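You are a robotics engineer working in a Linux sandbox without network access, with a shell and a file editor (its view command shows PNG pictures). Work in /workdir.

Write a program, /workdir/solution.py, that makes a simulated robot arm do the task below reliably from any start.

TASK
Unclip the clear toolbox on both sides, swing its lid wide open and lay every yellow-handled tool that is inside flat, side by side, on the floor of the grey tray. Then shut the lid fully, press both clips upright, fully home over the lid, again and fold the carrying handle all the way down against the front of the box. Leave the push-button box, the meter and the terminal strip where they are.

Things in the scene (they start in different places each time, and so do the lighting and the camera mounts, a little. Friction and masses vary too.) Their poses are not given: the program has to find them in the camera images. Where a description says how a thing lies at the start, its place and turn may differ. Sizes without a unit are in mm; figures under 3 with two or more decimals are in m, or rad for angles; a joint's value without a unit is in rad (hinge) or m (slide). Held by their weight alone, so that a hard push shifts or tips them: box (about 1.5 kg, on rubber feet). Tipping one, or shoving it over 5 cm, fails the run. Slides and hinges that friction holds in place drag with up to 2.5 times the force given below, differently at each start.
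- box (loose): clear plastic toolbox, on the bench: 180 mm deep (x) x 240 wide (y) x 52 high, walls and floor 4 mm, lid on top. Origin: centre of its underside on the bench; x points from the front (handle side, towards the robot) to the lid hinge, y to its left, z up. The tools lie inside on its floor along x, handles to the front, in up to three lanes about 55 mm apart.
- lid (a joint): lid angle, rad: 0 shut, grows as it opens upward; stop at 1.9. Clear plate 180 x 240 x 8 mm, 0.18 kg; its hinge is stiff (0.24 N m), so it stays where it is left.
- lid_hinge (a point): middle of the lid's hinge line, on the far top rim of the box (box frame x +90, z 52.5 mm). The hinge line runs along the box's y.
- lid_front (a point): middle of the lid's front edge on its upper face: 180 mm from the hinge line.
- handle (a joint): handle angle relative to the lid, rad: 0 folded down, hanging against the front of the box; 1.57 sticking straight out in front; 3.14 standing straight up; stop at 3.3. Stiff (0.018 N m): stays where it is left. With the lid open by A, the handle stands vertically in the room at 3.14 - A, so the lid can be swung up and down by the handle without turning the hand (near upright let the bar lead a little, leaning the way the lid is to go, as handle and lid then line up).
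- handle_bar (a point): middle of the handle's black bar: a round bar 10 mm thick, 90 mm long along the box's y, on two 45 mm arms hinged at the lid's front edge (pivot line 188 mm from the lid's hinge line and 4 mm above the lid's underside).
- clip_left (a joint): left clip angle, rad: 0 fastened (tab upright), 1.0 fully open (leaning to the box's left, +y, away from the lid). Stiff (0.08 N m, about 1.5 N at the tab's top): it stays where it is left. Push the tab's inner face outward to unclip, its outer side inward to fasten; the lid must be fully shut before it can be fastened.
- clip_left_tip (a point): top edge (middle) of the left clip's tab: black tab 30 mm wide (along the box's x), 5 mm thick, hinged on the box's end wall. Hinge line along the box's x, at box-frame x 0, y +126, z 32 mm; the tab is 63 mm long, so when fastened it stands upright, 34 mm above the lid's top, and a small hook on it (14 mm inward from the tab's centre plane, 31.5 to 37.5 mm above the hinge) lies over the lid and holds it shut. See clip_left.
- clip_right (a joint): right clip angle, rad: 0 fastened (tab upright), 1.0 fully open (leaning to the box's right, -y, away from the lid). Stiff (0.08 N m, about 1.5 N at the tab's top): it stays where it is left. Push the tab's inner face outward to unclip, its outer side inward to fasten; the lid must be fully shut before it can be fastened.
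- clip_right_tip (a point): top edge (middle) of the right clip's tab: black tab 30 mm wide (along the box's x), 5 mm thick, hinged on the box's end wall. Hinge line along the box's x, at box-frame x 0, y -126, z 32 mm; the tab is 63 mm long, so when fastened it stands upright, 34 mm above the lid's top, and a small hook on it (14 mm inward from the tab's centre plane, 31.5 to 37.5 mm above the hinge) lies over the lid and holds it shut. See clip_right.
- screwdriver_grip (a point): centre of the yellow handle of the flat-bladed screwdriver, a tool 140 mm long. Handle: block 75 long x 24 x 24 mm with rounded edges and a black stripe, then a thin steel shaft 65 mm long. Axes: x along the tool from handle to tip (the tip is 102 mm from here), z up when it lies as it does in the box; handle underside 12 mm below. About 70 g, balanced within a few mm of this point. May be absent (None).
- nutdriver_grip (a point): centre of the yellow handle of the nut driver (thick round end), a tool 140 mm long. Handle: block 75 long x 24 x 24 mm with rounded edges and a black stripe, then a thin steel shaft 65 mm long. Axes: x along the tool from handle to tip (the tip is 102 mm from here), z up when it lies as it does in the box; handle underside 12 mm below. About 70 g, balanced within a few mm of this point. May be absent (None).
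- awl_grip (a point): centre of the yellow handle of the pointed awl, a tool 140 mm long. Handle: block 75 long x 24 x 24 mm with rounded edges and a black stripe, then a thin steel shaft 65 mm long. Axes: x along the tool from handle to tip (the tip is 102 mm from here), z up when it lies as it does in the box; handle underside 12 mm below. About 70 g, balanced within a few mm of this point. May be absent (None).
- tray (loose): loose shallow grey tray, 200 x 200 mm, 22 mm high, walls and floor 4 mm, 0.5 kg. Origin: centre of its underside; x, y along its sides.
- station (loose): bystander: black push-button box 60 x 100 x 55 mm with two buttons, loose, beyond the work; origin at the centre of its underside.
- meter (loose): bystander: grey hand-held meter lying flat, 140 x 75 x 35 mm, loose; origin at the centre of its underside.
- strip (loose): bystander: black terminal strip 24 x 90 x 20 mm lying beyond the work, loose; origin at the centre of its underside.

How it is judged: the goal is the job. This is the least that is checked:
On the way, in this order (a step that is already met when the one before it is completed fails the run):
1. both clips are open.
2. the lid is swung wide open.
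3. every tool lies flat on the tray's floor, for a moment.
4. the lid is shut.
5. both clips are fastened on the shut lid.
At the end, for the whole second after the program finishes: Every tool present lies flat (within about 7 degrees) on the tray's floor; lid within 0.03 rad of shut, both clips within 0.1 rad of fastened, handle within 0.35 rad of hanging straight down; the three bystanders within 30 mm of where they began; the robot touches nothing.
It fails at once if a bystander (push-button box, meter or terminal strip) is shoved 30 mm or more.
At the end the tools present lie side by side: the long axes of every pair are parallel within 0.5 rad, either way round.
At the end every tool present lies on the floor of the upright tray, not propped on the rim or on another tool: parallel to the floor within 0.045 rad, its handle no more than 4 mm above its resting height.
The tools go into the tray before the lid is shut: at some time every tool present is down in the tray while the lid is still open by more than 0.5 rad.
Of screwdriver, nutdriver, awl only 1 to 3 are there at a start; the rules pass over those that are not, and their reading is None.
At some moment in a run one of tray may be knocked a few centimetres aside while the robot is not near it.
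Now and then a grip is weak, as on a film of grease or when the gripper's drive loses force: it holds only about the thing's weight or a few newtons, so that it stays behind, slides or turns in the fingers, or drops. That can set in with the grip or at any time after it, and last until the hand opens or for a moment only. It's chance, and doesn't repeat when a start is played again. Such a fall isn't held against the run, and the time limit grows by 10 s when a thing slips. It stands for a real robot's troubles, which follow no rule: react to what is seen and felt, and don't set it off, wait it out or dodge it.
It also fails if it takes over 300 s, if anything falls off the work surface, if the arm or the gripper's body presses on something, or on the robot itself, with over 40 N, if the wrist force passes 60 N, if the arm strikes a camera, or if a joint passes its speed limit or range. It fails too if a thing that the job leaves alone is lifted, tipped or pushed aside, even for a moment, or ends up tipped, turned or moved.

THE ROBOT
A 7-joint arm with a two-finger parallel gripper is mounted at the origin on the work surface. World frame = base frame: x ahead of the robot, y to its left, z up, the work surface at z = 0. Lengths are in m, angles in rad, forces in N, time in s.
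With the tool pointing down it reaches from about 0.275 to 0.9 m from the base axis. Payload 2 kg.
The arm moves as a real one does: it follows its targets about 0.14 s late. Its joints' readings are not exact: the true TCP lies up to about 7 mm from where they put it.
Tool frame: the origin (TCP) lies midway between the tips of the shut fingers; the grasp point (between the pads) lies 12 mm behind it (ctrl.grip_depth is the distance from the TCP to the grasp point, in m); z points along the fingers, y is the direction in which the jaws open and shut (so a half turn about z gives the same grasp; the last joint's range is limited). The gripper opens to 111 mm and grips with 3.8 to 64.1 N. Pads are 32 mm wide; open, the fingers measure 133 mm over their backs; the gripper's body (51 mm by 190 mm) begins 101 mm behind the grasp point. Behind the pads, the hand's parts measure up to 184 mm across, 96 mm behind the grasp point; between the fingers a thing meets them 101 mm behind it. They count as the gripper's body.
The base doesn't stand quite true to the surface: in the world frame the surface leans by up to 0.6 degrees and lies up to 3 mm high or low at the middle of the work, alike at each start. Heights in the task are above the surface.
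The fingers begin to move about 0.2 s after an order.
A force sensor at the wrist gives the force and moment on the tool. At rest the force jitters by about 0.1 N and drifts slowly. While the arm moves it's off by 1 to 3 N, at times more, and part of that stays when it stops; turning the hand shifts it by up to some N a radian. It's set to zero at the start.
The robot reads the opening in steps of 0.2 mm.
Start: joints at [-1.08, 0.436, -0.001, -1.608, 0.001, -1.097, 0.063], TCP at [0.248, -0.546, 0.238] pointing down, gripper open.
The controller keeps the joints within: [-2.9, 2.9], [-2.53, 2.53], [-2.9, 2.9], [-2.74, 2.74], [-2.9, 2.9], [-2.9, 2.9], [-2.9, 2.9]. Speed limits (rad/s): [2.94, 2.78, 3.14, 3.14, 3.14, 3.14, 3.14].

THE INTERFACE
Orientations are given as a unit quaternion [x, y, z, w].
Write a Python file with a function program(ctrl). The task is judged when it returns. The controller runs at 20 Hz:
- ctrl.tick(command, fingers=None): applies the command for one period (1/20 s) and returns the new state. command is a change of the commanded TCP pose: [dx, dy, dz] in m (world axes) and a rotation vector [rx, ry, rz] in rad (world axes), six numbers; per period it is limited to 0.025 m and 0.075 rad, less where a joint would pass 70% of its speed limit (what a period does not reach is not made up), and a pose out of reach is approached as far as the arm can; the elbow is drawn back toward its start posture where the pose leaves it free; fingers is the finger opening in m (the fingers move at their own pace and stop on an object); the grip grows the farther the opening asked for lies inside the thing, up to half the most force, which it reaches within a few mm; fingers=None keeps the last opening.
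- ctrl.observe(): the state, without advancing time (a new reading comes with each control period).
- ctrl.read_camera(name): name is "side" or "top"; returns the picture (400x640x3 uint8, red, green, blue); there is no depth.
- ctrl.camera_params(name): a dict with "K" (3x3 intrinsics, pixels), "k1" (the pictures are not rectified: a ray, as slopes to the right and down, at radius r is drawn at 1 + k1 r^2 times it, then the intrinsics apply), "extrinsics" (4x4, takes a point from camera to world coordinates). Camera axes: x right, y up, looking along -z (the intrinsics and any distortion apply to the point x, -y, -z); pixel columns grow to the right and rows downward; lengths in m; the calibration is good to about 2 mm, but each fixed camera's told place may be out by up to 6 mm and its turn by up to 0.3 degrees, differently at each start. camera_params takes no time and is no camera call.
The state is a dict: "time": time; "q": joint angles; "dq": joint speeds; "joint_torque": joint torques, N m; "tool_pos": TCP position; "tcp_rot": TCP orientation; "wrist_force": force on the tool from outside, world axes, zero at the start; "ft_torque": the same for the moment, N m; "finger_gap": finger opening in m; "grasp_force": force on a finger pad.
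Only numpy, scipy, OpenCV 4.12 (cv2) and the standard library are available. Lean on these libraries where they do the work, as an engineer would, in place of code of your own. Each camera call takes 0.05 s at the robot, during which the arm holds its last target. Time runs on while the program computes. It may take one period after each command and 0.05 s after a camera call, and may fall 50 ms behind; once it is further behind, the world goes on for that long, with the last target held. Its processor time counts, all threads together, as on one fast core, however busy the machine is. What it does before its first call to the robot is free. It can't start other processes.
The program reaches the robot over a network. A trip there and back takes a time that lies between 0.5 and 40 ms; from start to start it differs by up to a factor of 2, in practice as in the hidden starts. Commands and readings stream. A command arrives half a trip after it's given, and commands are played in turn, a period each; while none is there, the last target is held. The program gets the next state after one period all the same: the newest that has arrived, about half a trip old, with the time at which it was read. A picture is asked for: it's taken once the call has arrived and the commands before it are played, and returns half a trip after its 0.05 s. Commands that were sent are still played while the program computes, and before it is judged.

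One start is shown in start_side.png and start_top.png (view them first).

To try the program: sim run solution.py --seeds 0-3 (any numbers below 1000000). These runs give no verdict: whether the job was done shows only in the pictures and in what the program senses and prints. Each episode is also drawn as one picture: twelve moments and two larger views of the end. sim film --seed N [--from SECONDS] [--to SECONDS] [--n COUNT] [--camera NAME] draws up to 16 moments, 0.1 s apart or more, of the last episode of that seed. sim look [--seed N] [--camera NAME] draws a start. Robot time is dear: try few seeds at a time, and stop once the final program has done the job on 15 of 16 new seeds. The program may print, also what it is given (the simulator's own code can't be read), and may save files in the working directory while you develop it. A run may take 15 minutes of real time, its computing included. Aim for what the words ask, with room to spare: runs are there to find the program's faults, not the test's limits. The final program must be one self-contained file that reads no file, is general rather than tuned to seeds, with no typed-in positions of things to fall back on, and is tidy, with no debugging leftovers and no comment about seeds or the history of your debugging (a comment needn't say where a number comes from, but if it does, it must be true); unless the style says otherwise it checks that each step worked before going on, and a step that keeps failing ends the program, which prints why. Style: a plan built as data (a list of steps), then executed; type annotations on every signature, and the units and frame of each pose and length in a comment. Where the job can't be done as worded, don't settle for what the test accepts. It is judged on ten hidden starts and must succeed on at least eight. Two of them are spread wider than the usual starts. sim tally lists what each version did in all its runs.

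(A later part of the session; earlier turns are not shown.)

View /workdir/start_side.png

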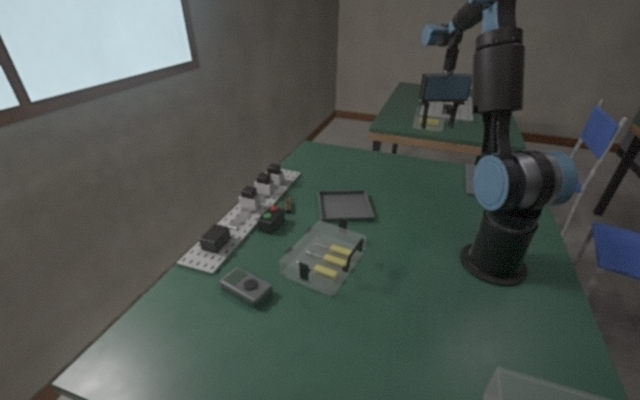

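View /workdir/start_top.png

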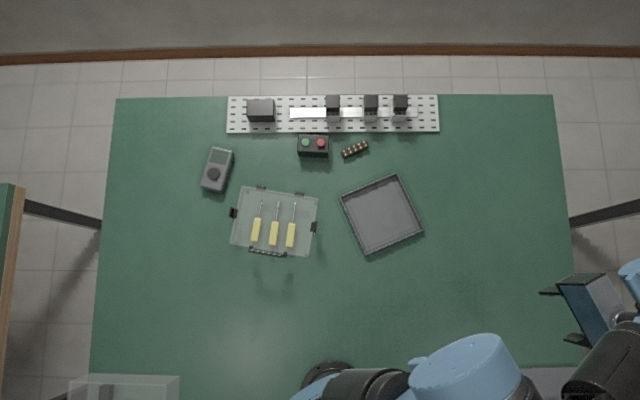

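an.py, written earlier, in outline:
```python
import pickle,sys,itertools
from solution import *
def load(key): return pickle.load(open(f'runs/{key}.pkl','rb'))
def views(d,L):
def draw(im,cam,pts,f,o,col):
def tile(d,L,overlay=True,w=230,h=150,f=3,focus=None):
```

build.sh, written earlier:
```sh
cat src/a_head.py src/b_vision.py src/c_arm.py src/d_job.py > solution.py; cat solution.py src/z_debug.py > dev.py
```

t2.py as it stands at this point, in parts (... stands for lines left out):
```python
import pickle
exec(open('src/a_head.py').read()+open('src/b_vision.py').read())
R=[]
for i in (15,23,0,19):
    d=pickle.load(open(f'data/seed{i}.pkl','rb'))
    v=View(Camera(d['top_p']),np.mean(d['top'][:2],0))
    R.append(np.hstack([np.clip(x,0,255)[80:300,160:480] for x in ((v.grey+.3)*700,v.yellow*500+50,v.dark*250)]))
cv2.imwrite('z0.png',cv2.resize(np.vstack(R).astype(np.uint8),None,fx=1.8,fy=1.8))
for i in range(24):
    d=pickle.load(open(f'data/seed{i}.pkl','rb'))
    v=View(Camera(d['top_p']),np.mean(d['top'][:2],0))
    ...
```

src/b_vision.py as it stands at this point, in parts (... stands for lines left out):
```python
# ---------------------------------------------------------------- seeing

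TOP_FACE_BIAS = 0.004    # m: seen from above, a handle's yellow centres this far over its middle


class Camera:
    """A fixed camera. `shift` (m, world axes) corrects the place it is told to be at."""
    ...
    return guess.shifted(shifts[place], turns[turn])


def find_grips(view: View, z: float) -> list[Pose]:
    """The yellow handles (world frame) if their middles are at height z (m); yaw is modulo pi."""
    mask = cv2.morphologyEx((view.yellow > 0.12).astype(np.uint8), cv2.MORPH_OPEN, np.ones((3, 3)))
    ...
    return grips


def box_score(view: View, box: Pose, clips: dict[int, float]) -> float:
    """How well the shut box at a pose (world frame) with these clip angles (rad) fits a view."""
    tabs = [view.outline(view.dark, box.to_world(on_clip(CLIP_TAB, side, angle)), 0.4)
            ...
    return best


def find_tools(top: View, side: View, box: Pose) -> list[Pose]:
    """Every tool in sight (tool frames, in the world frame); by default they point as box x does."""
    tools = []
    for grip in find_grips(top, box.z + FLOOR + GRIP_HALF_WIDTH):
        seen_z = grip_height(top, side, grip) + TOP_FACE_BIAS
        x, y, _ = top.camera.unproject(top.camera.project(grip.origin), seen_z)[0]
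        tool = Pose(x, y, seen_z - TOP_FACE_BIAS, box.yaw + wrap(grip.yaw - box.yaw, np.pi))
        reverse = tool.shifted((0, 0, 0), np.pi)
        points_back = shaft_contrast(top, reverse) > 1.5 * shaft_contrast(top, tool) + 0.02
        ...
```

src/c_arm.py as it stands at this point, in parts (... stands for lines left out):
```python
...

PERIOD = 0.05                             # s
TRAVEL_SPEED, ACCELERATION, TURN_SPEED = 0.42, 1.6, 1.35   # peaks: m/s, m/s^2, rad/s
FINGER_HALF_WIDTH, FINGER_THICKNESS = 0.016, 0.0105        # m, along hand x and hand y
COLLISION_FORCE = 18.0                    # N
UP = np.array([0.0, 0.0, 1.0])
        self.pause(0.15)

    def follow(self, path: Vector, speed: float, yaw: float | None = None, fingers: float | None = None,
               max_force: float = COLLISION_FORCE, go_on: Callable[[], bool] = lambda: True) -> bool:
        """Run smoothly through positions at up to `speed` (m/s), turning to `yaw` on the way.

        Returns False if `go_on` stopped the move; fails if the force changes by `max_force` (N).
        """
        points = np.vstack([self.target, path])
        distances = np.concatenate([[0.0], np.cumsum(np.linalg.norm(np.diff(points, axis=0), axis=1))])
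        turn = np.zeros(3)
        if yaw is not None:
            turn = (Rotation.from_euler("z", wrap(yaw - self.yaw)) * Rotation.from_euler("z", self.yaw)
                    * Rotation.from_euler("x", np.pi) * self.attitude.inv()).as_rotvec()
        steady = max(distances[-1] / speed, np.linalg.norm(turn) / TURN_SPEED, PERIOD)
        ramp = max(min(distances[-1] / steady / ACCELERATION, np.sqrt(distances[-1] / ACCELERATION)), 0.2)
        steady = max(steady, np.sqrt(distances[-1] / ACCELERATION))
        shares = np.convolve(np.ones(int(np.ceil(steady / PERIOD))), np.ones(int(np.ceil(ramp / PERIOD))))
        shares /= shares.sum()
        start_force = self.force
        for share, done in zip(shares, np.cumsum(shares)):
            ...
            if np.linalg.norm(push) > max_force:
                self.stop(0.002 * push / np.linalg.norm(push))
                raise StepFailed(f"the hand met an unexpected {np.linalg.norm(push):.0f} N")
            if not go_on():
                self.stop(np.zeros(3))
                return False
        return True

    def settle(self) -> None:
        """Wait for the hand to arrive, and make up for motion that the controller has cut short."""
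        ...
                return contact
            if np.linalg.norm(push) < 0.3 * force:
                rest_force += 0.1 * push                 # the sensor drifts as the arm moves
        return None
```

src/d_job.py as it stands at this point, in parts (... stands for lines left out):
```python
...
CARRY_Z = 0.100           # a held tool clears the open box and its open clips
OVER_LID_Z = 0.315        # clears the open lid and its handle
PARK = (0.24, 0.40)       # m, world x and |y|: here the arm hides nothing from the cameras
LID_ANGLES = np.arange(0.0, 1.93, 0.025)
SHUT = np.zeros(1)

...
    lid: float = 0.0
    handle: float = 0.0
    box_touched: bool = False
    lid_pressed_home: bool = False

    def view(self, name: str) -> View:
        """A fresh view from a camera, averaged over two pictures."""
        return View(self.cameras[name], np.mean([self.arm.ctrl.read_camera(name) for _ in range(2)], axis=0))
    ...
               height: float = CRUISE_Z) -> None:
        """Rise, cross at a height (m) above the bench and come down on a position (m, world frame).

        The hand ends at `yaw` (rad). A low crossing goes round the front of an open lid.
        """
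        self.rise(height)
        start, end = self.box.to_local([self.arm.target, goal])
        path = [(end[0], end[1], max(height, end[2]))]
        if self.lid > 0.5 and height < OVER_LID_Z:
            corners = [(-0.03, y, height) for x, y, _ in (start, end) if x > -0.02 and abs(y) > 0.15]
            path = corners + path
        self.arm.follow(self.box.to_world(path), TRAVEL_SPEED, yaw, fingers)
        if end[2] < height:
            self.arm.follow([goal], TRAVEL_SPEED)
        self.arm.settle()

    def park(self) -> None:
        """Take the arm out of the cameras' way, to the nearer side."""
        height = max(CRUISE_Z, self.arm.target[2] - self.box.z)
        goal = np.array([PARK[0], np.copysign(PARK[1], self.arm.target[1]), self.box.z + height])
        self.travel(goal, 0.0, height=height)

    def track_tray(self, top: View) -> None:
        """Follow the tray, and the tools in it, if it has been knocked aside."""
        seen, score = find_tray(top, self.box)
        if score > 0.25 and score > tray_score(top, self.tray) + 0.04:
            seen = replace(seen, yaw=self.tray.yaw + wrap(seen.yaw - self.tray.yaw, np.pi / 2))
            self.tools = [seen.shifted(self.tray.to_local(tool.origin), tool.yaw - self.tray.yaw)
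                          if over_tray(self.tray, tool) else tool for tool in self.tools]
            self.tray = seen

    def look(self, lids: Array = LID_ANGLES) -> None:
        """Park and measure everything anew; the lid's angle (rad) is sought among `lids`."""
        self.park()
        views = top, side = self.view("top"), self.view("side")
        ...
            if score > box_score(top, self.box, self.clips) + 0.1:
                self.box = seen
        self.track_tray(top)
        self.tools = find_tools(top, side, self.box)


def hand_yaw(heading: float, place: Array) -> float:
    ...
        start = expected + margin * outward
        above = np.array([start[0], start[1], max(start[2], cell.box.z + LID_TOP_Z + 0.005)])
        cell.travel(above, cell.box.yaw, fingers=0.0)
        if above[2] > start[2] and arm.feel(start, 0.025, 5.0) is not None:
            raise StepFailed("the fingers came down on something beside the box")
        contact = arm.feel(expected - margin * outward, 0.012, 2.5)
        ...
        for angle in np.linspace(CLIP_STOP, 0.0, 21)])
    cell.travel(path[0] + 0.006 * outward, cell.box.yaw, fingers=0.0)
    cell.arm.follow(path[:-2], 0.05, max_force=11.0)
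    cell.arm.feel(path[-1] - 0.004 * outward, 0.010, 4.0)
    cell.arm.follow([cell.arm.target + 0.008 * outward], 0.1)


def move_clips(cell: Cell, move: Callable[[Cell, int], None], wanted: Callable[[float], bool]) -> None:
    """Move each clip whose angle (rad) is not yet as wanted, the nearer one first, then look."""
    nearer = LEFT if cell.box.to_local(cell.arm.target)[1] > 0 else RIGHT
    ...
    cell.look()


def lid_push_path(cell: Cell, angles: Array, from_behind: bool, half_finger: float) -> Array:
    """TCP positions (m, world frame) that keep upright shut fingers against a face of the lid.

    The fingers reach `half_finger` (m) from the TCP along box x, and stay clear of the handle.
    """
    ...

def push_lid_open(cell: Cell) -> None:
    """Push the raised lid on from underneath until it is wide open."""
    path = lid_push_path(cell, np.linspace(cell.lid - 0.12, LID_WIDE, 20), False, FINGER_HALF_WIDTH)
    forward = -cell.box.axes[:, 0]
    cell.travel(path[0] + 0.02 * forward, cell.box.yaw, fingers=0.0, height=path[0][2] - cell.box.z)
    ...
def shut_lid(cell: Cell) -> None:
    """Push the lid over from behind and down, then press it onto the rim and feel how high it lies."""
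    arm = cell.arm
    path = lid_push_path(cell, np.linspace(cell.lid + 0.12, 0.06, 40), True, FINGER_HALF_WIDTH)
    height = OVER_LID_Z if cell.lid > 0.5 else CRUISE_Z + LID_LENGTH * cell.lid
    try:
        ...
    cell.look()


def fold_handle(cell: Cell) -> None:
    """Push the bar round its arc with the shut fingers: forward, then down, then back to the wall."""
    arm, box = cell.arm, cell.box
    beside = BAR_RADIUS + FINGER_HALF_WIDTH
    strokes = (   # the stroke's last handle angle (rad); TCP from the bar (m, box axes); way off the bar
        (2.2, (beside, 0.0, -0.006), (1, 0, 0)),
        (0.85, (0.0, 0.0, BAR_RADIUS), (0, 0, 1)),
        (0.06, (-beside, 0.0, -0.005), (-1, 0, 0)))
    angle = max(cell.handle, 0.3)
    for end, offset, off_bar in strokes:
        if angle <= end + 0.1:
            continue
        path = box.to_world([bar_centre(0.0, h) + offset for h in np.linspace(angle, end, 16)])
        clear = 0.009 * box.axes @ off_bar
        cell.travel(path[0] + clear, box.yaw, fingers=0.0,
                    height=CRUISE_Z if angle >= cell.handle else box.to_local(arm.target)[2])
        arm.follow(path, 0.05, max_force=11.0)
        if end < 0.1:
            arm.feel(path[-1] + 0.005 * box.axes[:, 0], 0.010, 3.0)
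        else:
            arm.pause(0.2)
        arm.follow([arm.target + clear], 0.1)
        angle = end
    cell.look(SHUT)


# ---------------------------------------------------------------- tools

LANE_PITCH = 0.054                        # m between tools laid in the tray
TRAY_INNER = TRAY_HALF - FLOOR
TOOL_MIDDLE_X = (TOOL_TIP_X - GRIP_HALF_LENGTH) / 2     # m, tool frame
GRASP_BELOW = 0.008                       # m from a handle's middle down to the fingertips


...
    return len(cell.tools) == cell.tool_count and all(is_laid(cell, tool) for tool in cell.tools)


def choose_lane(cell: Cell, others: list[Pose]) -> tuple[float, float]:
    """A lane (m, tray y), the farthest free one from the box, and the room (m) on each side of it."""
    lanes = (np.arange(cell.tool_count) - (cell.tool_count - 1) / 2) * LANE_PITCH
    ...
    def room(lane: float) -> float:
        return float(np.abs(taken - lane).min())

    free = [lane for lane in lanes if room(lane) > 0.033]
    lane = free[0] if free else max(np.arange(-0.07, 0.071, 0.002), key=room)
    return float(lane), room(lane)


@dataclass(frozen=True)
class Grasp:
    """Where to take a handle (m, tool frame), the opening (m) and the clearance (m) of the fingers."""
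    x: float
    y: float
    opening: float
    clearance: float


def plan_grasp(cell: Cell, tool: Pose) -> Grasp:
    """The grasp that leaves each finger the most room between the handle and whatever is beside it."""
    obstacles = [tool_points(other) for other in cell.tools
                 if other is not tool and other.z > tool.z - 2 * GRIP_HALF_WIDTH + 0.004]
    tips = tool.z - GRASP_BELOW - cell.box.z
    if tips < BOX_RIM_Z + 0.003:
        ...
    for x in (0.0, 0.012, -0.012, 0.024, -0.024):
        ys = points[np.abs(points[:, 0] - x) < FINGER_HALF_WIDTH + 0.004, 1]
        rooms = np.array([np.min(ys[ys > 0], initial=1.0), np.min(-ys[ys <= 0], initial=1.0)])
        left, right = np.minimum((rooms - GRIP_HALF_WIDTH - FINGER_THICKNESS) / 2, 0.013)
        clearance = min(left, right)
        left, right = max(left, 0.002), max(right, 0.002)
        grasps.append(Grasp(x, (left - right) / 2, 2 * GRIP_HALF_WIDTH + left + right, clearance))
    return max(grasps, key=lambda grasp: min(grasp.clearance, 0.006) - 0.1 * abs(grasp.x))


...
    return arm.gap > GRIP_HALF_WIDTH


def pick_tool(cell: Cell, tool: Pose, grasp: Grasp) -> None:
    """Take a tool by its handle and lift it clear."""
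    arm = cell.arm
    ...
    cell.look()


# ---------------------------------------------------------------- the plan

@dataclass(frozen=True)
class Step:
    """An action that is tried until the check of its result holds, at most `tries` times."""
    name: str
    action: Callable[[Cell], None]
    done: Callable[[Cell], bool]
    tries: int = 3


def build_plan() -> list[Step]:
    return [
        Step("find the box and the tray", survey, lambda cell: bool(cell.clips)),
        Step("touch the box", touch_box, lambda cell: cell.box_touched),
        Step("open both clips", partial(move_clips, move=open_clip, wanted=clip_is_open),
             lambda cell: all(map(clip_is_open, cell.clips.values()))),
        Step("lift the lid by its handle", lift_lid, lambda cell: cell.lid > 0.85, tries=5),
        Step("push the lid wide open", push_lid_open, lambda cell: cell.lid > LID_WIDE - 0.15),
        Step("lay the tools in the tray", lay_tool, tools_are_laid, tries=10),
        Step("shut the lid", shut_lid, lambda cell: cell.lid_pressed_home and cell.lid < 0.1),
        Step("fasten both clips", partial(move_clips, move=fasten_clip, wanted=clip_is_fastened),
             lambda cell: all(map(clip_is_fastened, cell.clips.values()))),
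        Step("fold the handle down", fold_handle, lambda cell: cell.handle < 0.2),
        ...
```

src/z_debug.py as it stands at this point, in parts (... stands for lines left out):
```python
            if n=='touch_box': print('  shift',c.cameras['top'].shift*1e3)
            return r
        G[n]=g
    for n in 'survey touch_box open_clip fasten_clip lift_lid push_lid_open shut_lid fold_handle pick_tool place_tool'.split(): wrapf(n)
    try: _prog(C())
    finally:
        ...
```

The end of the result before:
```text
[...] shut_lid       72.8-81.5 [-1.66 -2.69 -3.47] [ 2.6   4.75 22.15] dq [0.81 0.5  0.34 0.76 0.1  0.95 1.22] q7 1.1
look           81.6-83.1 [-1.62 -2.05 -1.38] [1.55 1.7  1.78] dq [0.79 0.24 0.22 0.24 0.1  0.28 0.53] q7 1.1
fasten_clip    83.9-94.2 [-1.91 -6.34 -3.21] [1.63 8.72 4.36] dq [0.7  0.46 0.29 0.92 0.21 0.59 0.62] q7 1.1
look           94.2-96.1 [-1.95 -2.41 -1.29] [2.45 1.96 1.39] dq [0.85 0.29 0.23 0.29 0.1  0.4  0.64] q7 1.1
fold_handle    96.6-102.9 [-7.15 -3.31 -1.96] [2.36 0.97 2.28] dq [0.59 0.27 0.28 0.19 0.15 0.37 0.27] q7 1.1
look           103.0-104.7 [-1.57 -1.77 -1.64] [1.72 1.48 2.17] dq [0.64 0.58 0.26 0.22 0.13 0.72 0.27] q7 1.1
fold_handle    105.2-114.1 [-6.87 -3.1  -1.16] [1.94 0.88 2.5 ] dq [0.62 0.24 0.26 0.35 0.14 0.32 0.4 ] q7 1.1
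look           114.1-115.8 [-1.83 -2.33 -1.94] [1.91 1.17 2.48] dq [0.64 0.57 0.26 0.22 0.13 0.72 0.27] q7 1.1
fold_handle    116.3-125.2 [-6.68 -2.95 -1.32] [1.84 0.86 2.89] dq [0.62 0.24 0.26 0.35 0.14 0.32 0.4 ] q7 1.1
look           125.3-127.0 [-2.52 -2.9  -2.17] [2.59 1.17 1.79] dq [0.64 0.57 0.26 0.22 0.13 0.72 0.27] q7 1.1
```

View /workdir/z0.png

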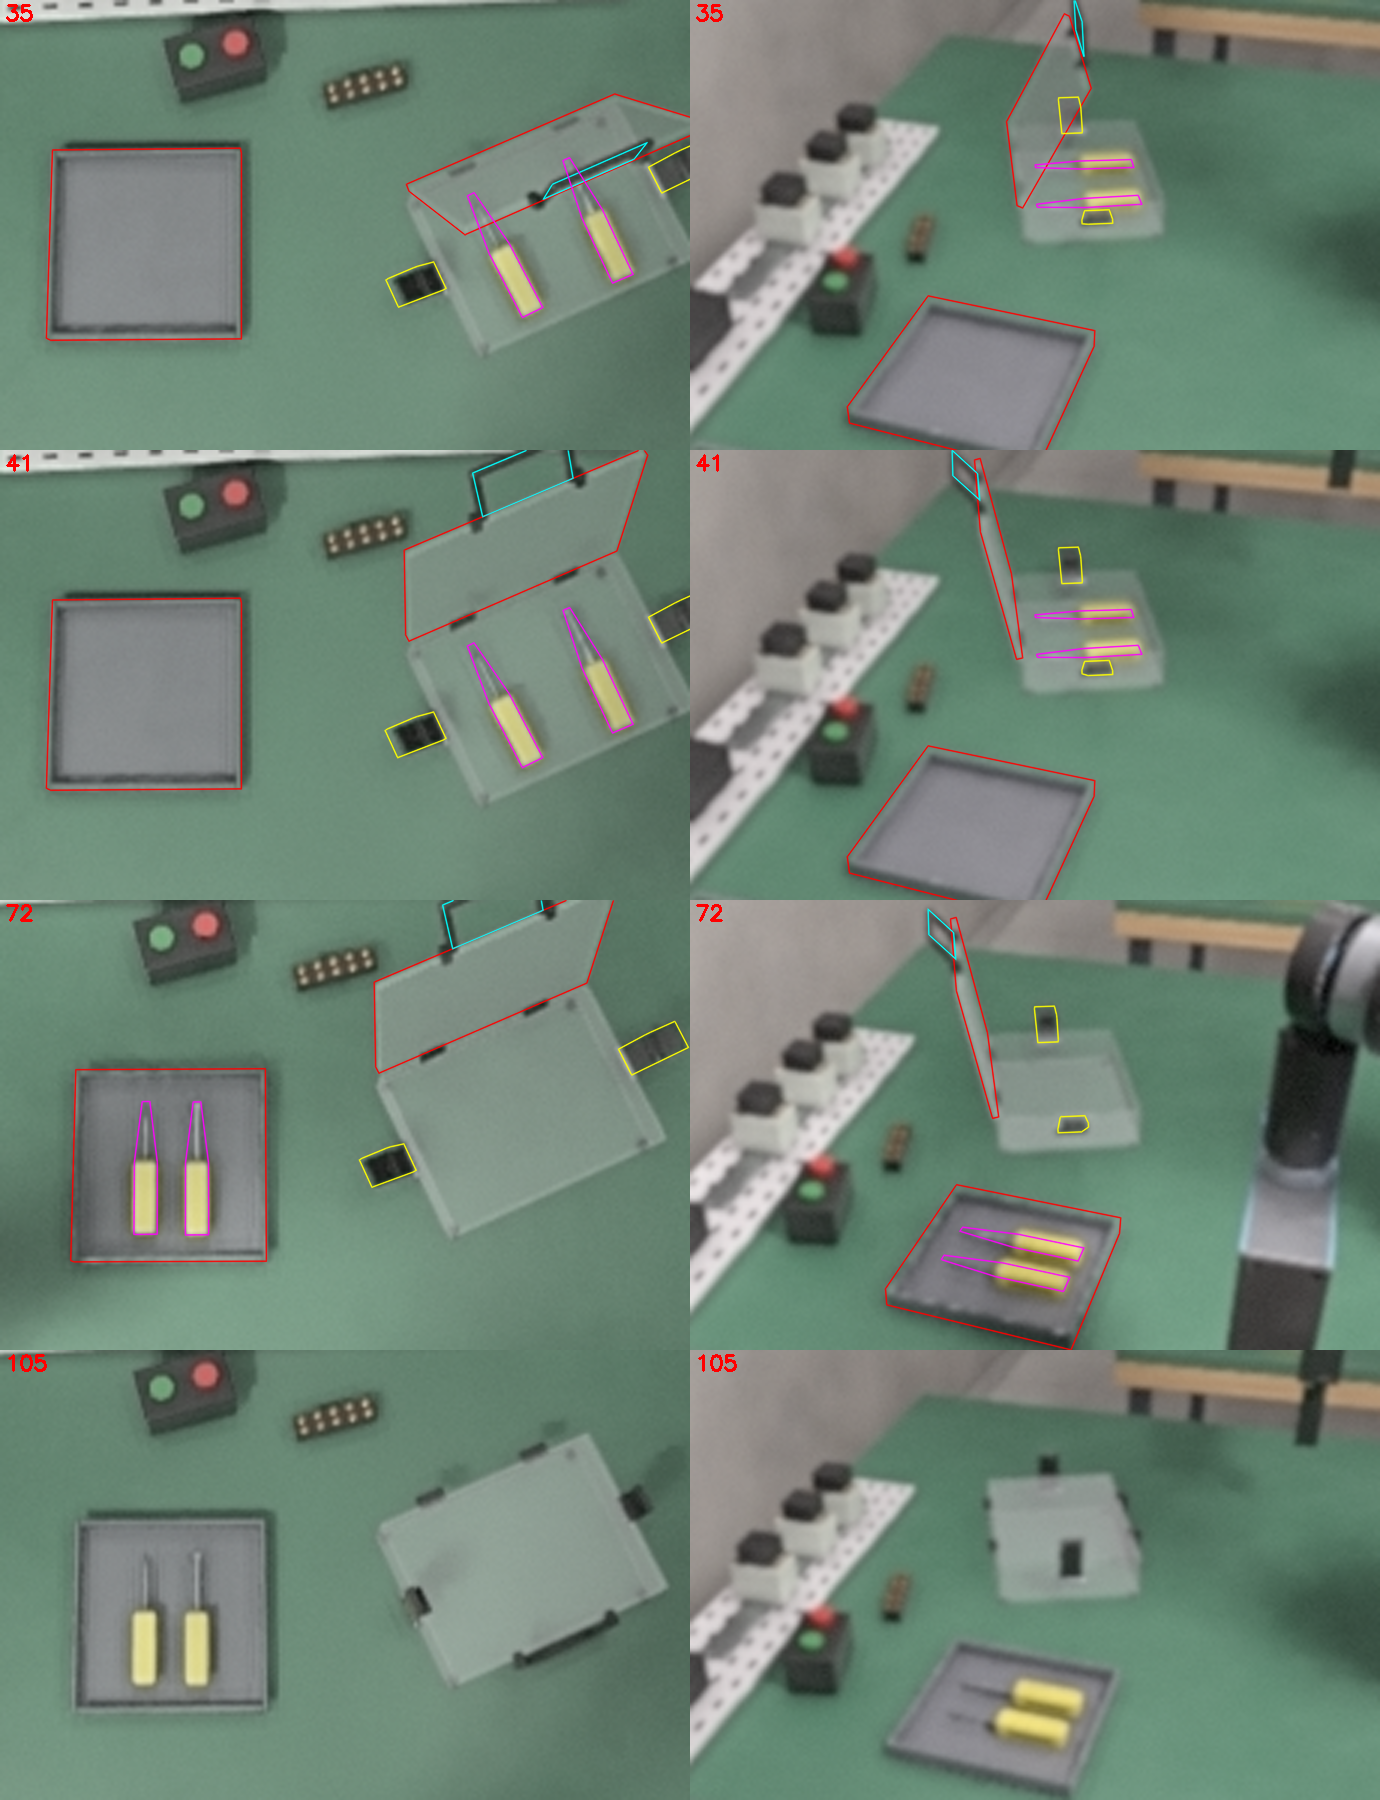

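```bash
cd /workdir; python3 - <<'E'
def sub(s,a,b):
    assert s.count(a)==1,(s.count(a),a); return s.replace(a,b)
def between(s,a,b,new):
    i=s.index(a); j=s.index(b,i); return s[:i]+new+s[j:]
s=open('src/b_vision.py').read()
s=between(s,"def find_grips","def box_score",'''def split_grips(points: Array, count: int) -> list[Array]:
    """Share the points (m, world x and y) of one yellow patch out among handles that touch."""
    remaining, groups = points, []
    for _ in range(count):
        best_score, best = -np.inf, None
        for yaw in np.arange(0.0, np.pi, np.pi / 30):
            local = remaining @ Pose(0, 0, 0, yaw).axes[:2, :2]
            reach = (np.abs(local[::2, None] - local) - (GRIP_HALF_LENGTH, GRIP_HALF_WIDTH)).max(axis=-1)
            scores = np.sum(reach < 0.001, axis=1) - 0.5 * np.sum((reach > 0.001) & (reach < 0.007), axis=1)
            if scores.max() > best_score:
                best_score, best = scores.max(), reach[scores.argmax()] < 0.002
        groups.append(remaining[best])
        remaining = remaining[~best]
        if len(remaining) < 30:
            break
    return groups


def find_grips(view: View, z: float) -> list[Pose]:
    """The yellow handles (world frame) if their middles are at height z (m); yaw is modulo pi."""
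    mask = cv2.morphologyEx((view.yellow > 0.12).astype(np.uint8), cv2.MORPH_OPEN, np.ones((3, 3)))
    labels, count = ndimage.label(mask)
    groups = []
    for label in range(1, count + 1):
        blob = labels == label
        rows, columns = np.nonzero(blob & (view.yellow > 0.5 * np.percentile(view.yellow[blob], 80)))
        if not 30 < len(rows) < 1200 or view.dark[rows, columns].mean() > 0.17:
            continue                                     # the wrong size, or brass screws set in black
        points = view.camera.unproject(np.column_stack([columns, rows]), z)[:, :2]
        x, y = points.mean(axis=0)
        if SEARCH_X[0] < x < SEARCH_X[1] and SEARCH_Y[0] < y < SEARCH_Y[1]:
            pixel = (view.camera.place[2] - z) / view.camera.matrix[0, 0]        # m
            handles = round(len(points) * pixel ** 2 / GRIP_PATCH_AREA)
            groups += split_grips(points, handles) if handles > 1 else [points]
    grips = []
    for points in groups:
        variances, directions = np.linalg.eigh(np.cov(points.T))
        width, length = np.sqrt(12 * np.abs(variances))
        if 0.04 < length < 0.11 and 0.013 < width < 0.05:
            grips.append(Pose(*points.mean(axis=0), z, wrap(np.arctan2(*directions[::-1, 1]), np.pi)))
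    return grips


''')
s=sub(s,"over its middle\n","over its middle\nGRIP_PATCH_AREA = 0.0021  # m^2 of yellow that one handle shows from above\n")
s=between(s,"def find_tools","    tools = []",'''def find_tools(top: View, side: View, floor_z: float, heading: Callable[[Pose], float]) -> list[Pose]:
    """Every tool in sight (tool frames, in the world frame), on or above a floor at floor_z (m).

    Unless its shaft shows otherwise, a tool points the way nearer to `heading` (rad) of its handle.
    """
''')
s=sub(s,"box.z + FLOOR + GRIP_HALF_WIDTH):","floor_z + GRIP_HALF_WIDTH):")
s=sub(s,"box.yaw + wrap(grip.yaw - box.yaw, np.pi))","heading(grip) + wrap(grip.yaw - heading(grip), np.pi))")
open('src/b_vision.py','w').write(s)

s=open('src/c_arm.py').read()
s=sub(s,"1.6, 1.35 ","1.6, 1.15 ")
s=between(s,"            turn = (Rotation.from_euler","        steady = max(distances[-1] / speed",'''            turn = (Rotation.from_euler("xz", (np.pi, yaw)) * self.attitude.inv()).as_rotvec()
''')
s=between(s,"        steady = max(distances[-1] / speed","        shares /=",'''        steady = max(distances[-1] / speed, np.linalg.norm(turn) / TURN_SPEED,
                     np.sqrt(distances[-1] / ACCELERATION), PERIOD)
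        ramp = max(distances[-1] / steady / ACCELERATION, 0.2)
        shares = np.convolve(*(np.ones(int(np.ceil(t / PERIOD))) for t in (steady, ramp)))
''')
s=sub(s,"""go_on: Callable[[], bool] = lambda: True) -> bool:""","""go_on: Callable[[], bool] | None = None) -> None:""")
s=sub(s,"Returns False if `go_on` stopped the move; fails if the force changes by `max_force` (N).","Stops early once `go_on` is false; fails if the wrist force changes by `max_force` (N).")
s=sub(s,"""            if not go_on():
                self.stop(np.zeros(3))
                return False
        return True
""","""            if go_on is not None and not go_on():
                self.stop(np.zeros(3))
                return
""")
s+='''    def drag(self, offset: Array, force: float) -> None:
        """Move slowly by a level offset (m, world axes), pressing down with a force (N)."""
        rest_force = self.pause(0.25)
        steps = int(np.linalg.norm(offset) / (0.012 * PERIOD))
        for share in [0.0] * 15 + [1 / steps] * steps:
            excess = (self.force - rest_force)[2] - force
            self.tick(self.target + share * offset + np.clip(4e-5 * excess, -2e-4, 5e-4) * UP)


'''
s=s.replace("        return None\n\n\n    def drag","        return None\n\n    def drag")
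open('src/c_arm.py','w').write(s)

s=open('src/d_job.py').read()
s=between(s,"        The hand ends at `yaw`","    def park",'''        The hand ends at `yaw` (rad). A low crossing goes round the front of an open lid.
        """
        arm = self.arm
        self.rise(height)
        start, end = self.box.to_local([arm.target, goal])
        level = max(height, end[2])
        leave, arrive = ([self.round_lid(place, level) if height < OVER_LID_Z else []
                          for place in (start, end)])
        over_goal = self.box.to_world((end[0], end[1], level))
        if leave:
            arm.follow(leave[:1], TRAVEL_SPEED)
        arm.follow(leave[1:] + (arrive[::-1] or [over_goal]), TRAVEL_SPEED, yaw, fingers)
        if arrive:
            arm.follow([over_goal], TRAVEL_SPEED)
        arm.settle()
        if fingers is not None and abs(arm.gap - fingers) > 0.002:
            arm.set_fingers(fingers)
        if end[2] < level:
            arm.follow([goal], TRAVEL_SPEED)
            arm.settle()

    def round_lid(self, place: Array, height: float) -> list[Array]:
        """The way (m, world frame) from a place (m, box frame) beside the open lid to its front."""
        x, y, _ = place
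        if self.lid < 0.5 or x < LID_FRONT_X or abs(y) < BOX_HALF_Y + 0.01:
            return []
        y = np.copysign(max(abs(y), BOX_HALF_Y + HAND_RADIUS), y)
        return list(self.box.to_world([(x, y, height), (LID_FRONT_X, y, height)]))

''')
s=sub(s,"LID_ANGLES =","""HAND_RADIUS = 0.118       # m about the TCP that the hand and a held tool may sweep, with a margin
LID_FRONT_X = -0.025      # m, box frame: the hand passes the open lid in front of this
LID_ANGLES =""")
s=sub(s,"    lid_pressed_home: bool = False\n","    lid_pressed_home: bool = False\n    handle_pressed_home: bool = False\n")
s=sub(s,"        self.tools = find_tools(top, side, self.box)\n","""        self.tools = find_tools(top, side, self.box.z + FLOOR,
                                lambda grip: (self.tray if over_tray(self.tray, grip) else self.box).yaw)
""")
s=sub(s,"arm.feel(start, 0.025, 5.0)","arm.feel(start, 0.018, 5.0)")
s=sub(s,"""    cell.arm.feel(path[-1] - 0.004 * outward, 0.010, 4.0)
    cell.arm.follow([cell.arm.target + 0.008 * outward], 0.1)
""","""    contact = cell.arm.feel(path[-1] - 0.004 * outward, 0.010, 4.0)
    short = 0.0 if contact is None else (contact - path[-1]) @ outward
    cell.arm.follow([cell.arm.target + 0.008 * outward], 0.1)
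    cell.clips_pressed_home[side] = bool(short < 0.003)
""")
s=sub(s,"    lid_pressed_home: bool = False\n","    lid_pressed_home: bool = False\n    clips_pressed_home: dict[int, bool] = field(default_factory=dict)\n")
s=between(s,"def move_clips","# -------",'''def clip_is_open(cell: Cell, side: int) -> bool:
    return cell.clips[side] > 0.75


def clip_is_fastened(cell: Cell, side: int) -> bool:
    return cell.clips_pressed_home.get(side, False) and cell.clips[side] < 0.25


def both_clips(cell: Cell, done: Callable[[Cell, int], bool]) -> bool:
    return done(cell, LEFT) and done(cell, RIGHT)


def move_clips(cell: Cell, move: Callable[[Cell, int], None], done: Callable[[Cell, int], bool]) -> None:
    """Move each clip that is not yet done, the nearer one first, then look."""
    nearer = LEFT if cell.box.to_local(cell.arm.target)[1] > 0 else RIGHT
    for side in (nearer, -nearer):
        if not done(cell, side):
            move(cell, side)
    cell.look(SHUT)


''')
s=between(s,"def lid_push_path","    y = -np",'''def lid_push_path(cell: Cell, angles: Array, from_behind: bool) -> Array:
    """TCP positions (m, world frame) that keep the shut fingers on a face of the lid, beside the handle."""
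''')
s=s.replace("half_finger","FINGER_HALF_WIDTH").replace(", False, FINGER_HALF_WIDTH)",", from_behind=False)").replace(", True, FINGER_HALF_WIDTH)",", from_behind=True)")
s=between(s,"def fold_handle","# -------",'''def fold_handle(cell: Cell) -> None:
    """Push the bar round its arc with the shut fingers: forward, then down, then back to the wall."""
    arm, box = cell.arm, cell.box
    beside = BAR_RADIUS + FINGER_HALF_WIDTH
    strokes = (   # handle angle (rad) at the end; TCP from the bar (m, box axes); direction off the bar
        (2.2, (beside, 0.0, -0.006), (1, 0, 0)),
        (0.85, (0.0, 0.0, BAR_RADIUS), (0, 0, 1)),
        (0.0, (-beside, 0.0, -0.005), (-1, 0, 0)))
    angle, height = max(cell.handle, 0.4), CRUISE_Z
    for end, offset, off_bar in strokes:
        if angle <= end + 0.1:
            continue
        path = box.to_world([bar_centre(0.0, h) + offset for h in np.linspace(angle, end, 16)])
        away = box.axes @ off_bar
        cell.travel(path[0] + 0.009 * away, box.yaw, fingers=0.0, height=height)
        if end > 0.0:
            arm.follow(path, 0.05, max_force=11.0)
            arm.pause(0.2)
        else:
            arm.follow([point for point in path if (point - path[-1]) @ away > 0.006], 0.05, max_force=11.0)
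            contact = arm.feel(path[-1] - 0.005 * away, 0.010, 3.0)
            cell.handle_pressed_home = contact is not None and (contact - path[-1]) @ away < 0.007
        arm.follow([arm.target + 0.009 * away], 0.1)
        angle, height = end, box.to_local(arm.target)[2]
    cell.look(SHUT)


''')
s=between(s,"def choose_lane","    taken =",'''def lanes(cell: Cell, tray: Pose) -> Array:
    """The lanes (m, tray y) for the tools, the farthest from the box first."""
    across = (np.arange(cell.tool_count) - (cell.tool_count - 1) / 2) * LANE_PITCH
    return across * np.copysign(1.0, tray.to_local(cell.box.origin)[1])


def orient_lanes(cell: Cell) -> Pose:
    """The tray's frame, turned so that laying the tools turns the hand least and clears the lid."""
    outline = grid(np.linspace(-LID_LENGTH, 0.0, 10), np.linspace(-BOX_HALF_Y, BOX_HALF_Y, 25))
    lid = cell.box.to_world(on_lid(outline.reshape(-1, 3), cell.lid))

    def merit(tray: Pose) -> float:
        hands = [tray.shifted((-TOOL_MIDDLE_X, lane, 0.0)) for lane in lanes(cell, tray)]
        clearance = min((np.abs(hand.to_local(lid)[:, :2]) - HAND_BODY).max(axis=1).min() for hand in hands)
        return min(clearance, 0.025) - 0.004 * abs(wrap(tray.yaw - cell.box.yaw))

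    return max((cell.tray.shifted((0, 0, 0), quarter * np.pi / 2) for quarter in range(-1, 3)), key=merit)


def choose_lane(cell: Cell, others: list[Pose]) -> tuple[float, float]:
    """The first free lane (m, tray y), or else the widest gap, and the room (m) on each side of it."""
''')
s=sub(s,"for lane in lanes if room","for lane in lanes(cell, cell.tray) if room")
s=sub(s,"GRASP_BELOW =","HAND_BODY = (0.026, 0.095)                # m, half of the gripper's body along hand x and y\nGRASP_BELOW =")
s=between(s,"@dataclass(frozen=True)\nclass Grasp","def plan_grasp",'''@dataclass(frozen=True)
class Grasp:
    """A place x (m, tool frame) on a handle, and the play (m) that a finger has on each side there."""
    x: float
    left: float
    right: float

    @property
    def clearance(self) -> float:
        return min(self.left, self.right)


''')
s=between(s,"        left, right = np.minimum(","    return max(grasps",'''        grasps.append(Grasp(x, *np.minimum((rooms - GRIP_HALF_WIDTH - FINGER_THICKNESS) / 2, 0.013)))
''')
s=between(s,"def pick_tool","# ---------------------------------------------------------------- the plan",'''def over_handle(cell: Cell, point: Array) -> Array:
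    """The position (m, world frame) above a point on a handle from which the fingers creep down."""
    return np.array([point[0], point[1], max(point[2] + 0.03, cell.box.z + BOX_RIM_Z + 0.012)])


def free_tool(cell: Cell, tool: Pose, grasp: Grasp) -> None:
    """Drag a hemmed-in tool towards its freer side, with the shut fingers on top of its handle."""
    arm = cell.arm
    top = tool.to_world((0.0, 0.0, GRIP_HALF_WIDTH))
    cell.travel(over_handle(cell, top), hand_yaw(tool.yaw, top), fingers=0.0)
    if arm.feel(top - 0.012 * UP, 0.012, 2.5) is None:
        raise StepFailed("the fingers did not meet the tool")
    arm.drag(np.copysign(0.022, grasp.left - grasp.right) * tool.axes[:, 1], 4.0)


def pick_tool(cell: Cell, tool: Pose, grasp: Grasp) -> None:
    """Take a tool by its handle and lift it clear."""
    arm = cell.arm
    left, right = max(grasp.left, 0.003), max(grasp.right, 0.003)
    goal = tool.to_world((grasp.x, (left - right) / 2, -GRASP_BELOW))
    cell.travel(over_handle(cell, goal), hand_yaw(tool.yaw, goal), 2 * GRIP_HALF_WIDTH + left + right)
    contact = arm.feel(goal, 0.018, 4.0)
    if contact is not None and contact[2] > tool.z + 0.004:
        cell.hemmed_in = True
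        raise StepFailed("the fingers came down on something beside the tool")
    arm.set_fingers(0.0)
    if not holds_tool(arm):
        raise StepFailed("the fingers closed on nothing")
    height = max(carry_height(cell), arm.target[2] - cell.box.z + 0.06)
    arm.follow([arm.target + (cell.box.z + height - arm.target[2]) * UP], 0.15)
    if not holds_tool(arm):
        raise StepFailed("the tool slipped from the fingers as it was lifted")


def carry_height(cell: Cell) -> float:
    """Height (m) of the TCP above the bench at which a tool is carried."""
    return CARRY_Z if cell.lid > 0.5 else CRUISE_Z


def place_tool(cell: Cell, tool: Pose, grasp: Grasp) -> None:
    """Lay the held tool, which was taken at a pose (world frame), in a free lane of the tray."""
    arm = cell.arm
    tip_from_hand = wrap(tool.yaw - arm.yaw)             # rad: about 0 or a half turn
    cell.tools.remove(tool)
    for last_try in (False, True):
        cell.track_tray(cell.view("top"))
        if not any(over_tray(cell.tray, other) for other in cell.tools):
            cell.tray = orient_lanes(cell)
        lane, room = choose_lane(cell, cell.tools)
        yaw = hand_yaw(cell.tray.yaw, cell.tray.origin)
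        pointing = np.sign(np.cos(yaw + tip_from_hand - cell.tray.yaw))
        goal = cell.tray.to_world((pointing * (grasp.x - TOOL_MIDDLE_X), lane,
                                   FLOOR + GRIP_HALF_WIDTH - GRASP_BELOW))
        cell.travel(np.array([*goal[:2], cell.box.z + carry_height(cell)]), yaw, height=carry_height(cell))
        if not holds_tool(arm):
            raise StepFailed("the tool slipped from the fingers as it was carried")
        arm.follow([goal + 0.042 * UP], 0.12, go_on=partial(holds_tool, arm))
        contact = arm.feel(goal - 0.012 * UP, 0.014, 3.0) if holds_tool(arm) else None
        if not holds_tool(arm):
            raise StepFailed("the tool slipped from the fingers as it was lowered")
        if last_try or contact is None or contact[2] < goal[2] + 0.012:
            break
        cell.park()                                      # stopped short: the tray may have moved
    arm.set_fingers(2 * float(np.clip(room - FINGER_THICKNESS - 0.008, 0.015, 0.021)))
    arm.follow([arm.target + 0.04 * UP], 0.15)


def lay_tool(cell: Cell) -> None:
    """Move one tool to the tray, or first make room to grip it; then look at what came of it."""
    arm = cell.arm
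    tool = next_tool(cell)
    grasp = plan_grasp(cell, tool)
    if grasp.clearance < (0.004 if cell.hemmed_in else 0.001):
        cell.hemmed_in = False
        free_tool(cell, tool, grasp)
    else:
        try:
            pick_tool(cell, tool, grasp)
            place_tool(cell, tool, grasp)
        except StepFailed:
            if holds_tool(arm) and arm.state["grasp_force"] > 1.0:       # set it down, do not drop it
                arm.feel(np.array([*arm.target[:2], cell.box.z]), 0.018, 3.0)
                arm.set_fingers(arm.gap + 0.012)
            raise
    cell.look()


''')
s=sub(s,"    handle_pressed_home: bool = False\n","    handle_pressed_home: bool = False\n    hemmed_in: bool = False               # the fingers found no room beside a tool\n")
s=between(s,'        Step("open both','        Step("lift','''        Step("open both clips", partial(move_clips, move=open_clip, done=clip_is_open),
             partial(both_clips, done=clip_is_open)),
''')
s=between(s,'        Step("fasten both','        Step("see','''        Step("fasten both clips", partial(move_clips, move=fasten_clip, done=clip_is_fastened),
             partial(both_clips, done=clip_is_fastened)),
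        Step("fold the handle down", fold_handle, lambda cell: cell.handle_pressed_home),
''')
open('src/d_job.py','w').write(s)
E
sed -i 's/pick_tool place_tool/pick_tool place_tool free_tool/' src/z_debug.py; sh build.sh
cat > t5.py <<'E'
from an import *
d=load('0.328611')
for L in d['looks']:
    v=views(d,L)[0]
    lab,n=ndimage.label(v.yellow>.12);o=[]
    for l in range(1,n+1):
        b=lab==l;m=b&(v.yellow>.5*np.percentile(v.yellow[b],80))
        if m.sum()>30:o.append(round(m.sum()*(1.21/392)**2*1e6))
    print(o,len(find_grips(v,.02)))
for i in range(24):
    d=pickle.load(open(f'data/seed{i}.pkl','rb'));v=View(Camera(d['top_p']),np.mean(d['top'][:2],0))
    lab,n=ndimage.label(v.yellow>.12);o=[]
    for l in range(1,n+1):
        b=lab==l;m=b&(v.yellow>.5*np.percentile(v.yellow[b],80))
        if 400>m.sum()>30:o.append(round(m.sum()*(1.21/392)**2*1e6))
    print(o,len(find_grips(v,.02)),end=' | ')
E
python3 t5.py; echo;  time sim run dev.py --seeds 12,14,15,7
```

```text
[1410, 1658, 14511, 2125, 2163] 2
[1410, 1658, 14511, 2125, 2163] 2
[1391, 2087, 14511, 2058, 2144] 2
[1401, 2001, 14587, 2325, 2382] 2
[1420, 2001, 14578, 2344, 2382] 2
[1524, 2125, 14473, 2182, 2544] 2
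[1505, 2115, 14463, 2563, 2563] 2
[1410, 2096, 14559, 2573, 2592] 2
[1391, 2087, 14511, 2573, 2573] 2
[1391, 2096, 14568, 2573, 2601] 2
[1410, 2096, 14540, 2573, 2582] 2
[1420, 2096, 14492, 2573, 2563] 2
[1763, 2392, 372, 2296, 2277] 2 | [1410, 1658, 2125, 2163] 2 | [1725, 3249, 2210, 2258, 2277] 3 | [1353, 2268, 1353] 1 | [1639, 1953, 2068, 2210] 2 | [1505, 3611, 2268] 1 | [867, 457, 2077, 1991] 2 | [1448, 2163, 2163, 2506] 2 | [1372, 1258, 2210, 2134, 2210] 3 | [1582, 2382, 2515] 1 | [1410, 1848, 1362] 1 | [1277, 1915, 2001] 2 | [1544, 3525, 2049, 3630, 1991, 2010] 3 | [1096, 648, 2172, 2191] 2 | [1239, 2106, 1553, 1201] 1 | [1000, 2049, 2134, 619] 2 | [1601, 2106, 2058, 2029] 2 | [1019, 2144, 2068] 2 | [1267, 1705, 1858, 1887, 1524] 3 | [1277, 3144, 2077] 1 | [1143, 1229, 1887, 2001, 1848] 3 | [1220, 2315, 2458, 2430] 3 | [1858, 2334, 2392, 2353, 1096] 3 | [1077, 3211, 2210, 2191, 1343] 2 | 
seed 12: ran (114.62 s, 7.38 s of it while the program computed)
  peaks (forces smoothed over 0.04 s; joint_speed as a share of its limit): {'wrist_N': 21.5, 'joint_speed': 0.64}
  printed:
    key 0.348148
      0.0 box (596 -74 0 0.26) tray (567 242 0 0.06) lid 0.00 h 2.68 clips 0.07 -0.03 
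      17.9 box (597 -80 4 0.26) tray (569 235 4 0.06) lid 0.00 h 2.68 clips 0.07 -0.03 
      shift [ 1.134 -6.609  3.602]
      26.6 box (597 -80 4 0.26) tray (600 282 4 0.06) lid 0.00 h 2.68 clips 1.00 1.12 B(-29 -58 16 -0.01) B(-38 1 16 -0.06) B(-27 53 16 0.01)
      37.0 box (597 -80 4 0.26) tray (600 282 4 0.06) lid 1.10 h 2.04 clips 1.00 1.12 B(-29 -57 16 -0.02) B(-28 53 16 0.02)
      44.0 box (597 -80 4 0.26) tray (600 282 4 0.06) lid 1.78 h 2.36 clips 1.00 1.12 B(-29 -57 16 -0.01) B(-28 53 16 0.03)
      61.5 box (597 -80 4 0.26) tray (600 282 4 0.06) lid 1.78 h 2.36 clips 1.00 1.12 B(-28 -57 16 -0.01) T(-35 54 16 0.03) B(-38 2 16 -0.07)
    lay the tools in the tray: the tool slipped from the fingers as it was lifted
      71.7 box (597 -80 4 0.26) tray (600 282 4 0.06) lid 1.78 h 2.36 clips 1.00 1.12 B(-29 -57 16 -0.01) T(-35 54 16 0.03) B(-38 6 16 -0.07)
      88.8 box (597 -80 4 0.26) tray (600 282 4 0.06) lid 1.78 h 2.36 clips 1.00 1.12 B(-28 -57 16 -0.01) T(-35 -0 16 0.02) T(-35 53 16 0.02)
      106.4 box (597 -80 4 0.26) tray (600 282 4 0.06) lid 1.78 h 2.36 clips 1.00 1.12 T(-35 53 16 0.02)
    lay the tools in the tray: 1 of 3 tools are in sight
      107.4 box (597 -80 4 0.26) tray (600 282 4 0.06) lid 1.78 h 2.36 clips 1.00 1.12 T(-35 53 16 0.03)
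    lay the tools in the tray: 1 of 3 tools are in sight
      108.4 box (597 -80 4 0.26) tray (600 282 4 0.06) lid 1.78 h 2.36 clips 1.00 1.12 T(-35 53 16 0.03)
    lay the tools in the tray: 1 of 3 tools are in sight
      109.4 box (597 -80 4 0.26) tray (600 282 4 0.06) lid 1.78 h 2.36 clips 1.00 1.12 T(-35 53 16 0.04)
    lay the tools in the tray: 1 of 3 tools are in sight
      110.4 box (597 -80 4 0.26) tray (600 282 4 0.06) lid 1.78 h 2.36 clips 1.00 1.12 T(-35 53 16 0.02)
    lay the tools in the tray: 1 of 3 tools are in sight
      111.4 box (597 -80 4 0.26) tray (600 282 4 0.06) lid 1.78 h 2.36 clips 1.00 1.12 T(-35 53 16 0.03)
    lay the tools in the tray: 1 of 3 tools are in sight
      112.4 box (597 -80 4 0.26) tray (600 282 4 0.06) lid 1.78 h 2.36 clips 1.00 1.12 T(-35 53 16 0.02)
    Stopped: could not lay the tools in the tray: 1 of 3 tools are in sight.
      feels: place_tool [ 73.4 409.7   4.9]; place_tool [ 62.8 356.7   4.9]; place_tool [ 52.1 303.8   4.8]
seed 14: ran (73.13 s, 2.25 s of it while the program computed)
  peaks (forces smoothed over 0.04 s; joint_speed as a share of its limit): {'wrist_N': 38.16, 'joint_speed': 0.6}
  printed:
    key 0.359747
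      0.0 box (619 -124 0 0.07) tray (598 215 0 -0.20) lid 0.00 h 2.96 clips 0.07 -0.00 
      18.2 box (622 -133 4 0.07) tray (601 206 4 -0.20) lid 0.00 h 2.96 clips 0.07 -0.00 
      shift [ 3.253 -8.75   3.737]
      26.9 box (622 -133 4 0.07) tray (622 135 4 -0.19) lid 0.00 h 2.96 clips 1.02 1.05 B(-33 -54 16 -0.01)
      37.2 box (622 -133 4 0.07) tray (622 135 4 -0.19) lid 1.10 h 2.04 clips 1.02 1.02 B(-33 -53 16 -0.03)
      44.2 box (622 -133 4 0.07) tray (622 135 4 -0.19) lid 1.78 h 2.36 clips 1.02 1.05 B(-33 -53 16 -0.02)
      61.1 box (622 -133 4 0.07) tray (622 135 4 -0.19) lid 1.78 h 2.36 clips 1.02 1.05 T(-37 1 16 0.01)
    shut the lid: the hand met an unexpected 22 N
    Stopped: could not shut the lid: while backing off, the hand met an unexpected 25 N.
      feels: place_tool [-12.7 276.7   4.9]; shut_lid [-48.2  85.8  60.2]
seed 15: ran (89.28 s, 7.34 s of it while the program computed)
  peaks (forces smoothed over 0.04 s; joint_speed as a share of its limit): {'wrist_N': 27.61, 'joint_speed': 0.5}
  printed:
    key 0.336068
      0.0 box (538 305 0 0.23) tray (629 -167 0 0.54) lid 0.00 h 2.76 clips 0.02 0.05 
      18.0 box (543 298 1 0.23) tray (634 -174 1 0.54) lid 0.00 h 2.76 clips 0.02 0.05 
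      shift [ 4.276 -6.575  1.388]
      26.3 box (543 298 1 0.23) tray (634 -174 1 0.54) lid 0.00 h 2.76 clips 0.87 0.92 B(-26 -4 16 0.02) B(-38 56 16 -0.01)
      37.7 box (543 298 1 0.23) tray (533 -192 1 0.54) lid 1.10 h 2.00 clips 0.90 0.87 B(-27 -2 16 0.02) B(-38 57 16 -0.03)
      44.3 box (543 298 1 0.23) tray (533 -192 1 0.54) lid 1.78 h 2.08 clips 0.90 0.87 B(-27 -2 16 0.02) B(-38 57 16 -0.02)
      61.0 box (543 298 1 0.23) tray (533 -192 1 0.54) lid 1.78 h 2.08 clips 0.90 0.87 T(-27 -26 16 0.04) B(-38 57 16 -0.02)
      78.9 box (543 298 1 0.23) tray (533 -192 1 0.54) lid 1.78 h 2.08 clips 0.90 0.87 T(-28 27 16 0.01)
    lay the tools in the tray: 1 of 2 tools are in sight
      79.9 box (543 298 1 0.23) tray (533 -192 1 0.54) lid 1.78 h 2.08 clips 0.90 0.87 T(-28 27 16 0.02)
    lay the tools in the tray: 1 of 2 tools are in sight
      81.0 box (543 298 1 0.23) tray (533 -192 1 0.54) lid 1.78 h 2.08 clips 0.90 0.87 T(-28 27 16 0.02)
    lay the tools in the tray: 1 of 2 tools are in sight
      82.0 box (543 298 1 0.23) tray (533 -192 1 0.54) lid 1.78 h 2.08 clips 0.90 0.87 T(-28 27 16 0.02)
    lay the tools in the tray: 1 of 2 tools are in sight
      83.0 box (543 298 1 0.23) tray (533 -192 1 0.54) lid 1.78 h 2.08 clips 0.90 0.87 T(-28 27 16 0.02)
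    lay the tools in the tray: 1 of 2 tools are in sight
      84.0 box (543 298 1 0.23) tray (533 -192 1 0.54) lid 1.78 h 2.08 clips 0.90 0.87 T(-28 27 16 0.02)
    lay the tools in the tray: 1 of 2 tools are in sight
      85.1 box (543 298 1 0.23) tray (533 -192 1 0.54) lid 1.78 h 2.08 clips 0.90 0.87 T(-28 27 16 0.02)
    lay the tools in the tray: 1 of 2 tools are in sight
      86.1 box (543 298 1 0.23) tray (533 -192 1 0.54) lid 1.78 h 2.08 clips 0.90 0.87 T(-28 27 16 0.01)
    lay the tools in the tray: 1 of 2 tools are in sight
      87.1 box (543 298 1 0.23) tray (533 -192 1 0.54) lid 1.78 h 2.08 clips 0.90 0.87 T(-28 27 16 0.02)
    Stopped: could not lay the tools in the tray: 1 of 2 tools are in sight.
      feels: place_tool [-144.3 -510.    10.4]; place_tool [-160.7 -458.6   10.4]
seed 7: ran (85.23 s, 7.23 s of it while the program computed)
  peaks (forces smoothed over 0.04 s; joint_speed as a share of its limit): {'wrist_N': 31.23, 'joint_speed': 0.4}
  printed:
    key 0.325291
      0.0 box (559 -101 0 -0.31) tray (564 188 0 -0.61) lid 0.00 h 2.72 clips 0.05 0.02 
      17.6 box (563 -103 4 -0.31) tray (568 186 4 -0.61) lid 0.00 h 2.72 clips 0.05 0.02 
      shift [ 3.866 -1.645  3.847]
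      25.9 box (563 -103 4 -0.31) tray (487 210 4 -0.62) lid 0.00 h 2.72 clips 0.97 1.02 B(-34 2 16 -0.06) B(-34 -55 16 -0.04)
      35.7 box (563 -103 4 -0.31) tray (487 210 4 -0.62) lid 1.10 h 2.04 clips 0.97 1.02 B(-34 1 16 -0.04) B(-35 -55 16 -0.02)
      41.9 box (563 -103 4 -0.31) tray (487 210 4 -0.62) lid 1.80 h 2.32 clips 0.97 1.05 B(-34 1 16 -0.04) B(-34 -55 16 -0.02)
      58.2 box (563 -103 4 -0.31) tray (487 210 4 -0.62) lid 1.80 h 2.32 clips 0.97 1.02 T(-34 23 16 0.03) B(-34 -55 16 -0.03)
      75.0 box (563 -103 4 -0.31) tray (487 210 4 -0.62) lid 1.80 h 2.32 clips 0.97 1.05 T(-35 -30 16 0.01)
    lay the tools in the tray: 1 of 2 tools are in sight
      76.1 box (563 -103 4 -0.31) tray (487 210 4 -0.62) lid 1.80 h 2.32 clips 0.97 1.05 T(-35 -30 16 0.01)
    lay the tools in the tray: 1 of 2 tools are in sight
      77.1 box (563 -103 4 -0.31) tray (487 210 4 -0.62) lid 1.80 h 2.32 clips 0.97 1.05 T(-35 -30 16 0.01)
    lay the tools in the tray: 1 of 2 tools are in sight
      78.1 box (563 -103 4 -0.31) tray (487 210 4 -0.62) lid 1.80 h 2.32 clips 0.97 1.05 T(-35 -30 16 0.01)
    lay the tools in the tray: 1 of 2 tools are in sight
      79.1 box (563 -103 4 -0.31) tray (487 210 4 -0.62) lid 1.80 h 2.32 clips 0.97 1.05 T(-35 -30 16 0.01)
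    lay the tools in the tray: 1 of 2 tools are in sight
      80.1 box (563 -103 4 -0.31) tray (487 210 4 -0.62) lid 1.80 h 2.32 clips 0.97 1.05 T(-35 -30 16 0.01)
    lay the tools in the tray: 1 of 2 tools are in sight
      81.1 box (563 -103 4 -0.31) tray (487 210 4 -0.62) lid 1.80 h 2.32 clips 0.97 1.05 T(-35 -30 16 0.01)
    lay the tools in the tray: 1 of 2 tools are in sight
      82.1 box (563 -103 4 -0.31) tray (487 210 4 -0.62) lid 1.80 h 2.32 clips 0.97 1.05 T(-35 -30 16 0.01)
    lay the tools in the tray: 1 of 2 tools are in sight
      83.1 box (563 -103 4 -0.31) tray (487 210 4 -0.62) lid 1.80 h 2.32 clips 0.97 1.05 T(-35 -30 16 0.01)
    Stopped: could not lay the tools in the tray: 1 of 2 tools are in sight.
      feels: place_tool [-189.8  310.2    5.8]; place_tool [-206.1  258.8    5.6]
seed 7 drawn, picture: /workdir/pics/film_30_7.png
seed 12 drawn, picture: /workdir/pics/film_30_12.png
seed 14 drawn, picture: /workdir/pics/film_30_14.png
seed 15 drawn, picture: /workdir/pics/film_30_15.png
4 run

real	1m17.855s
user	0m0.028s
sys	0m0.004s
```

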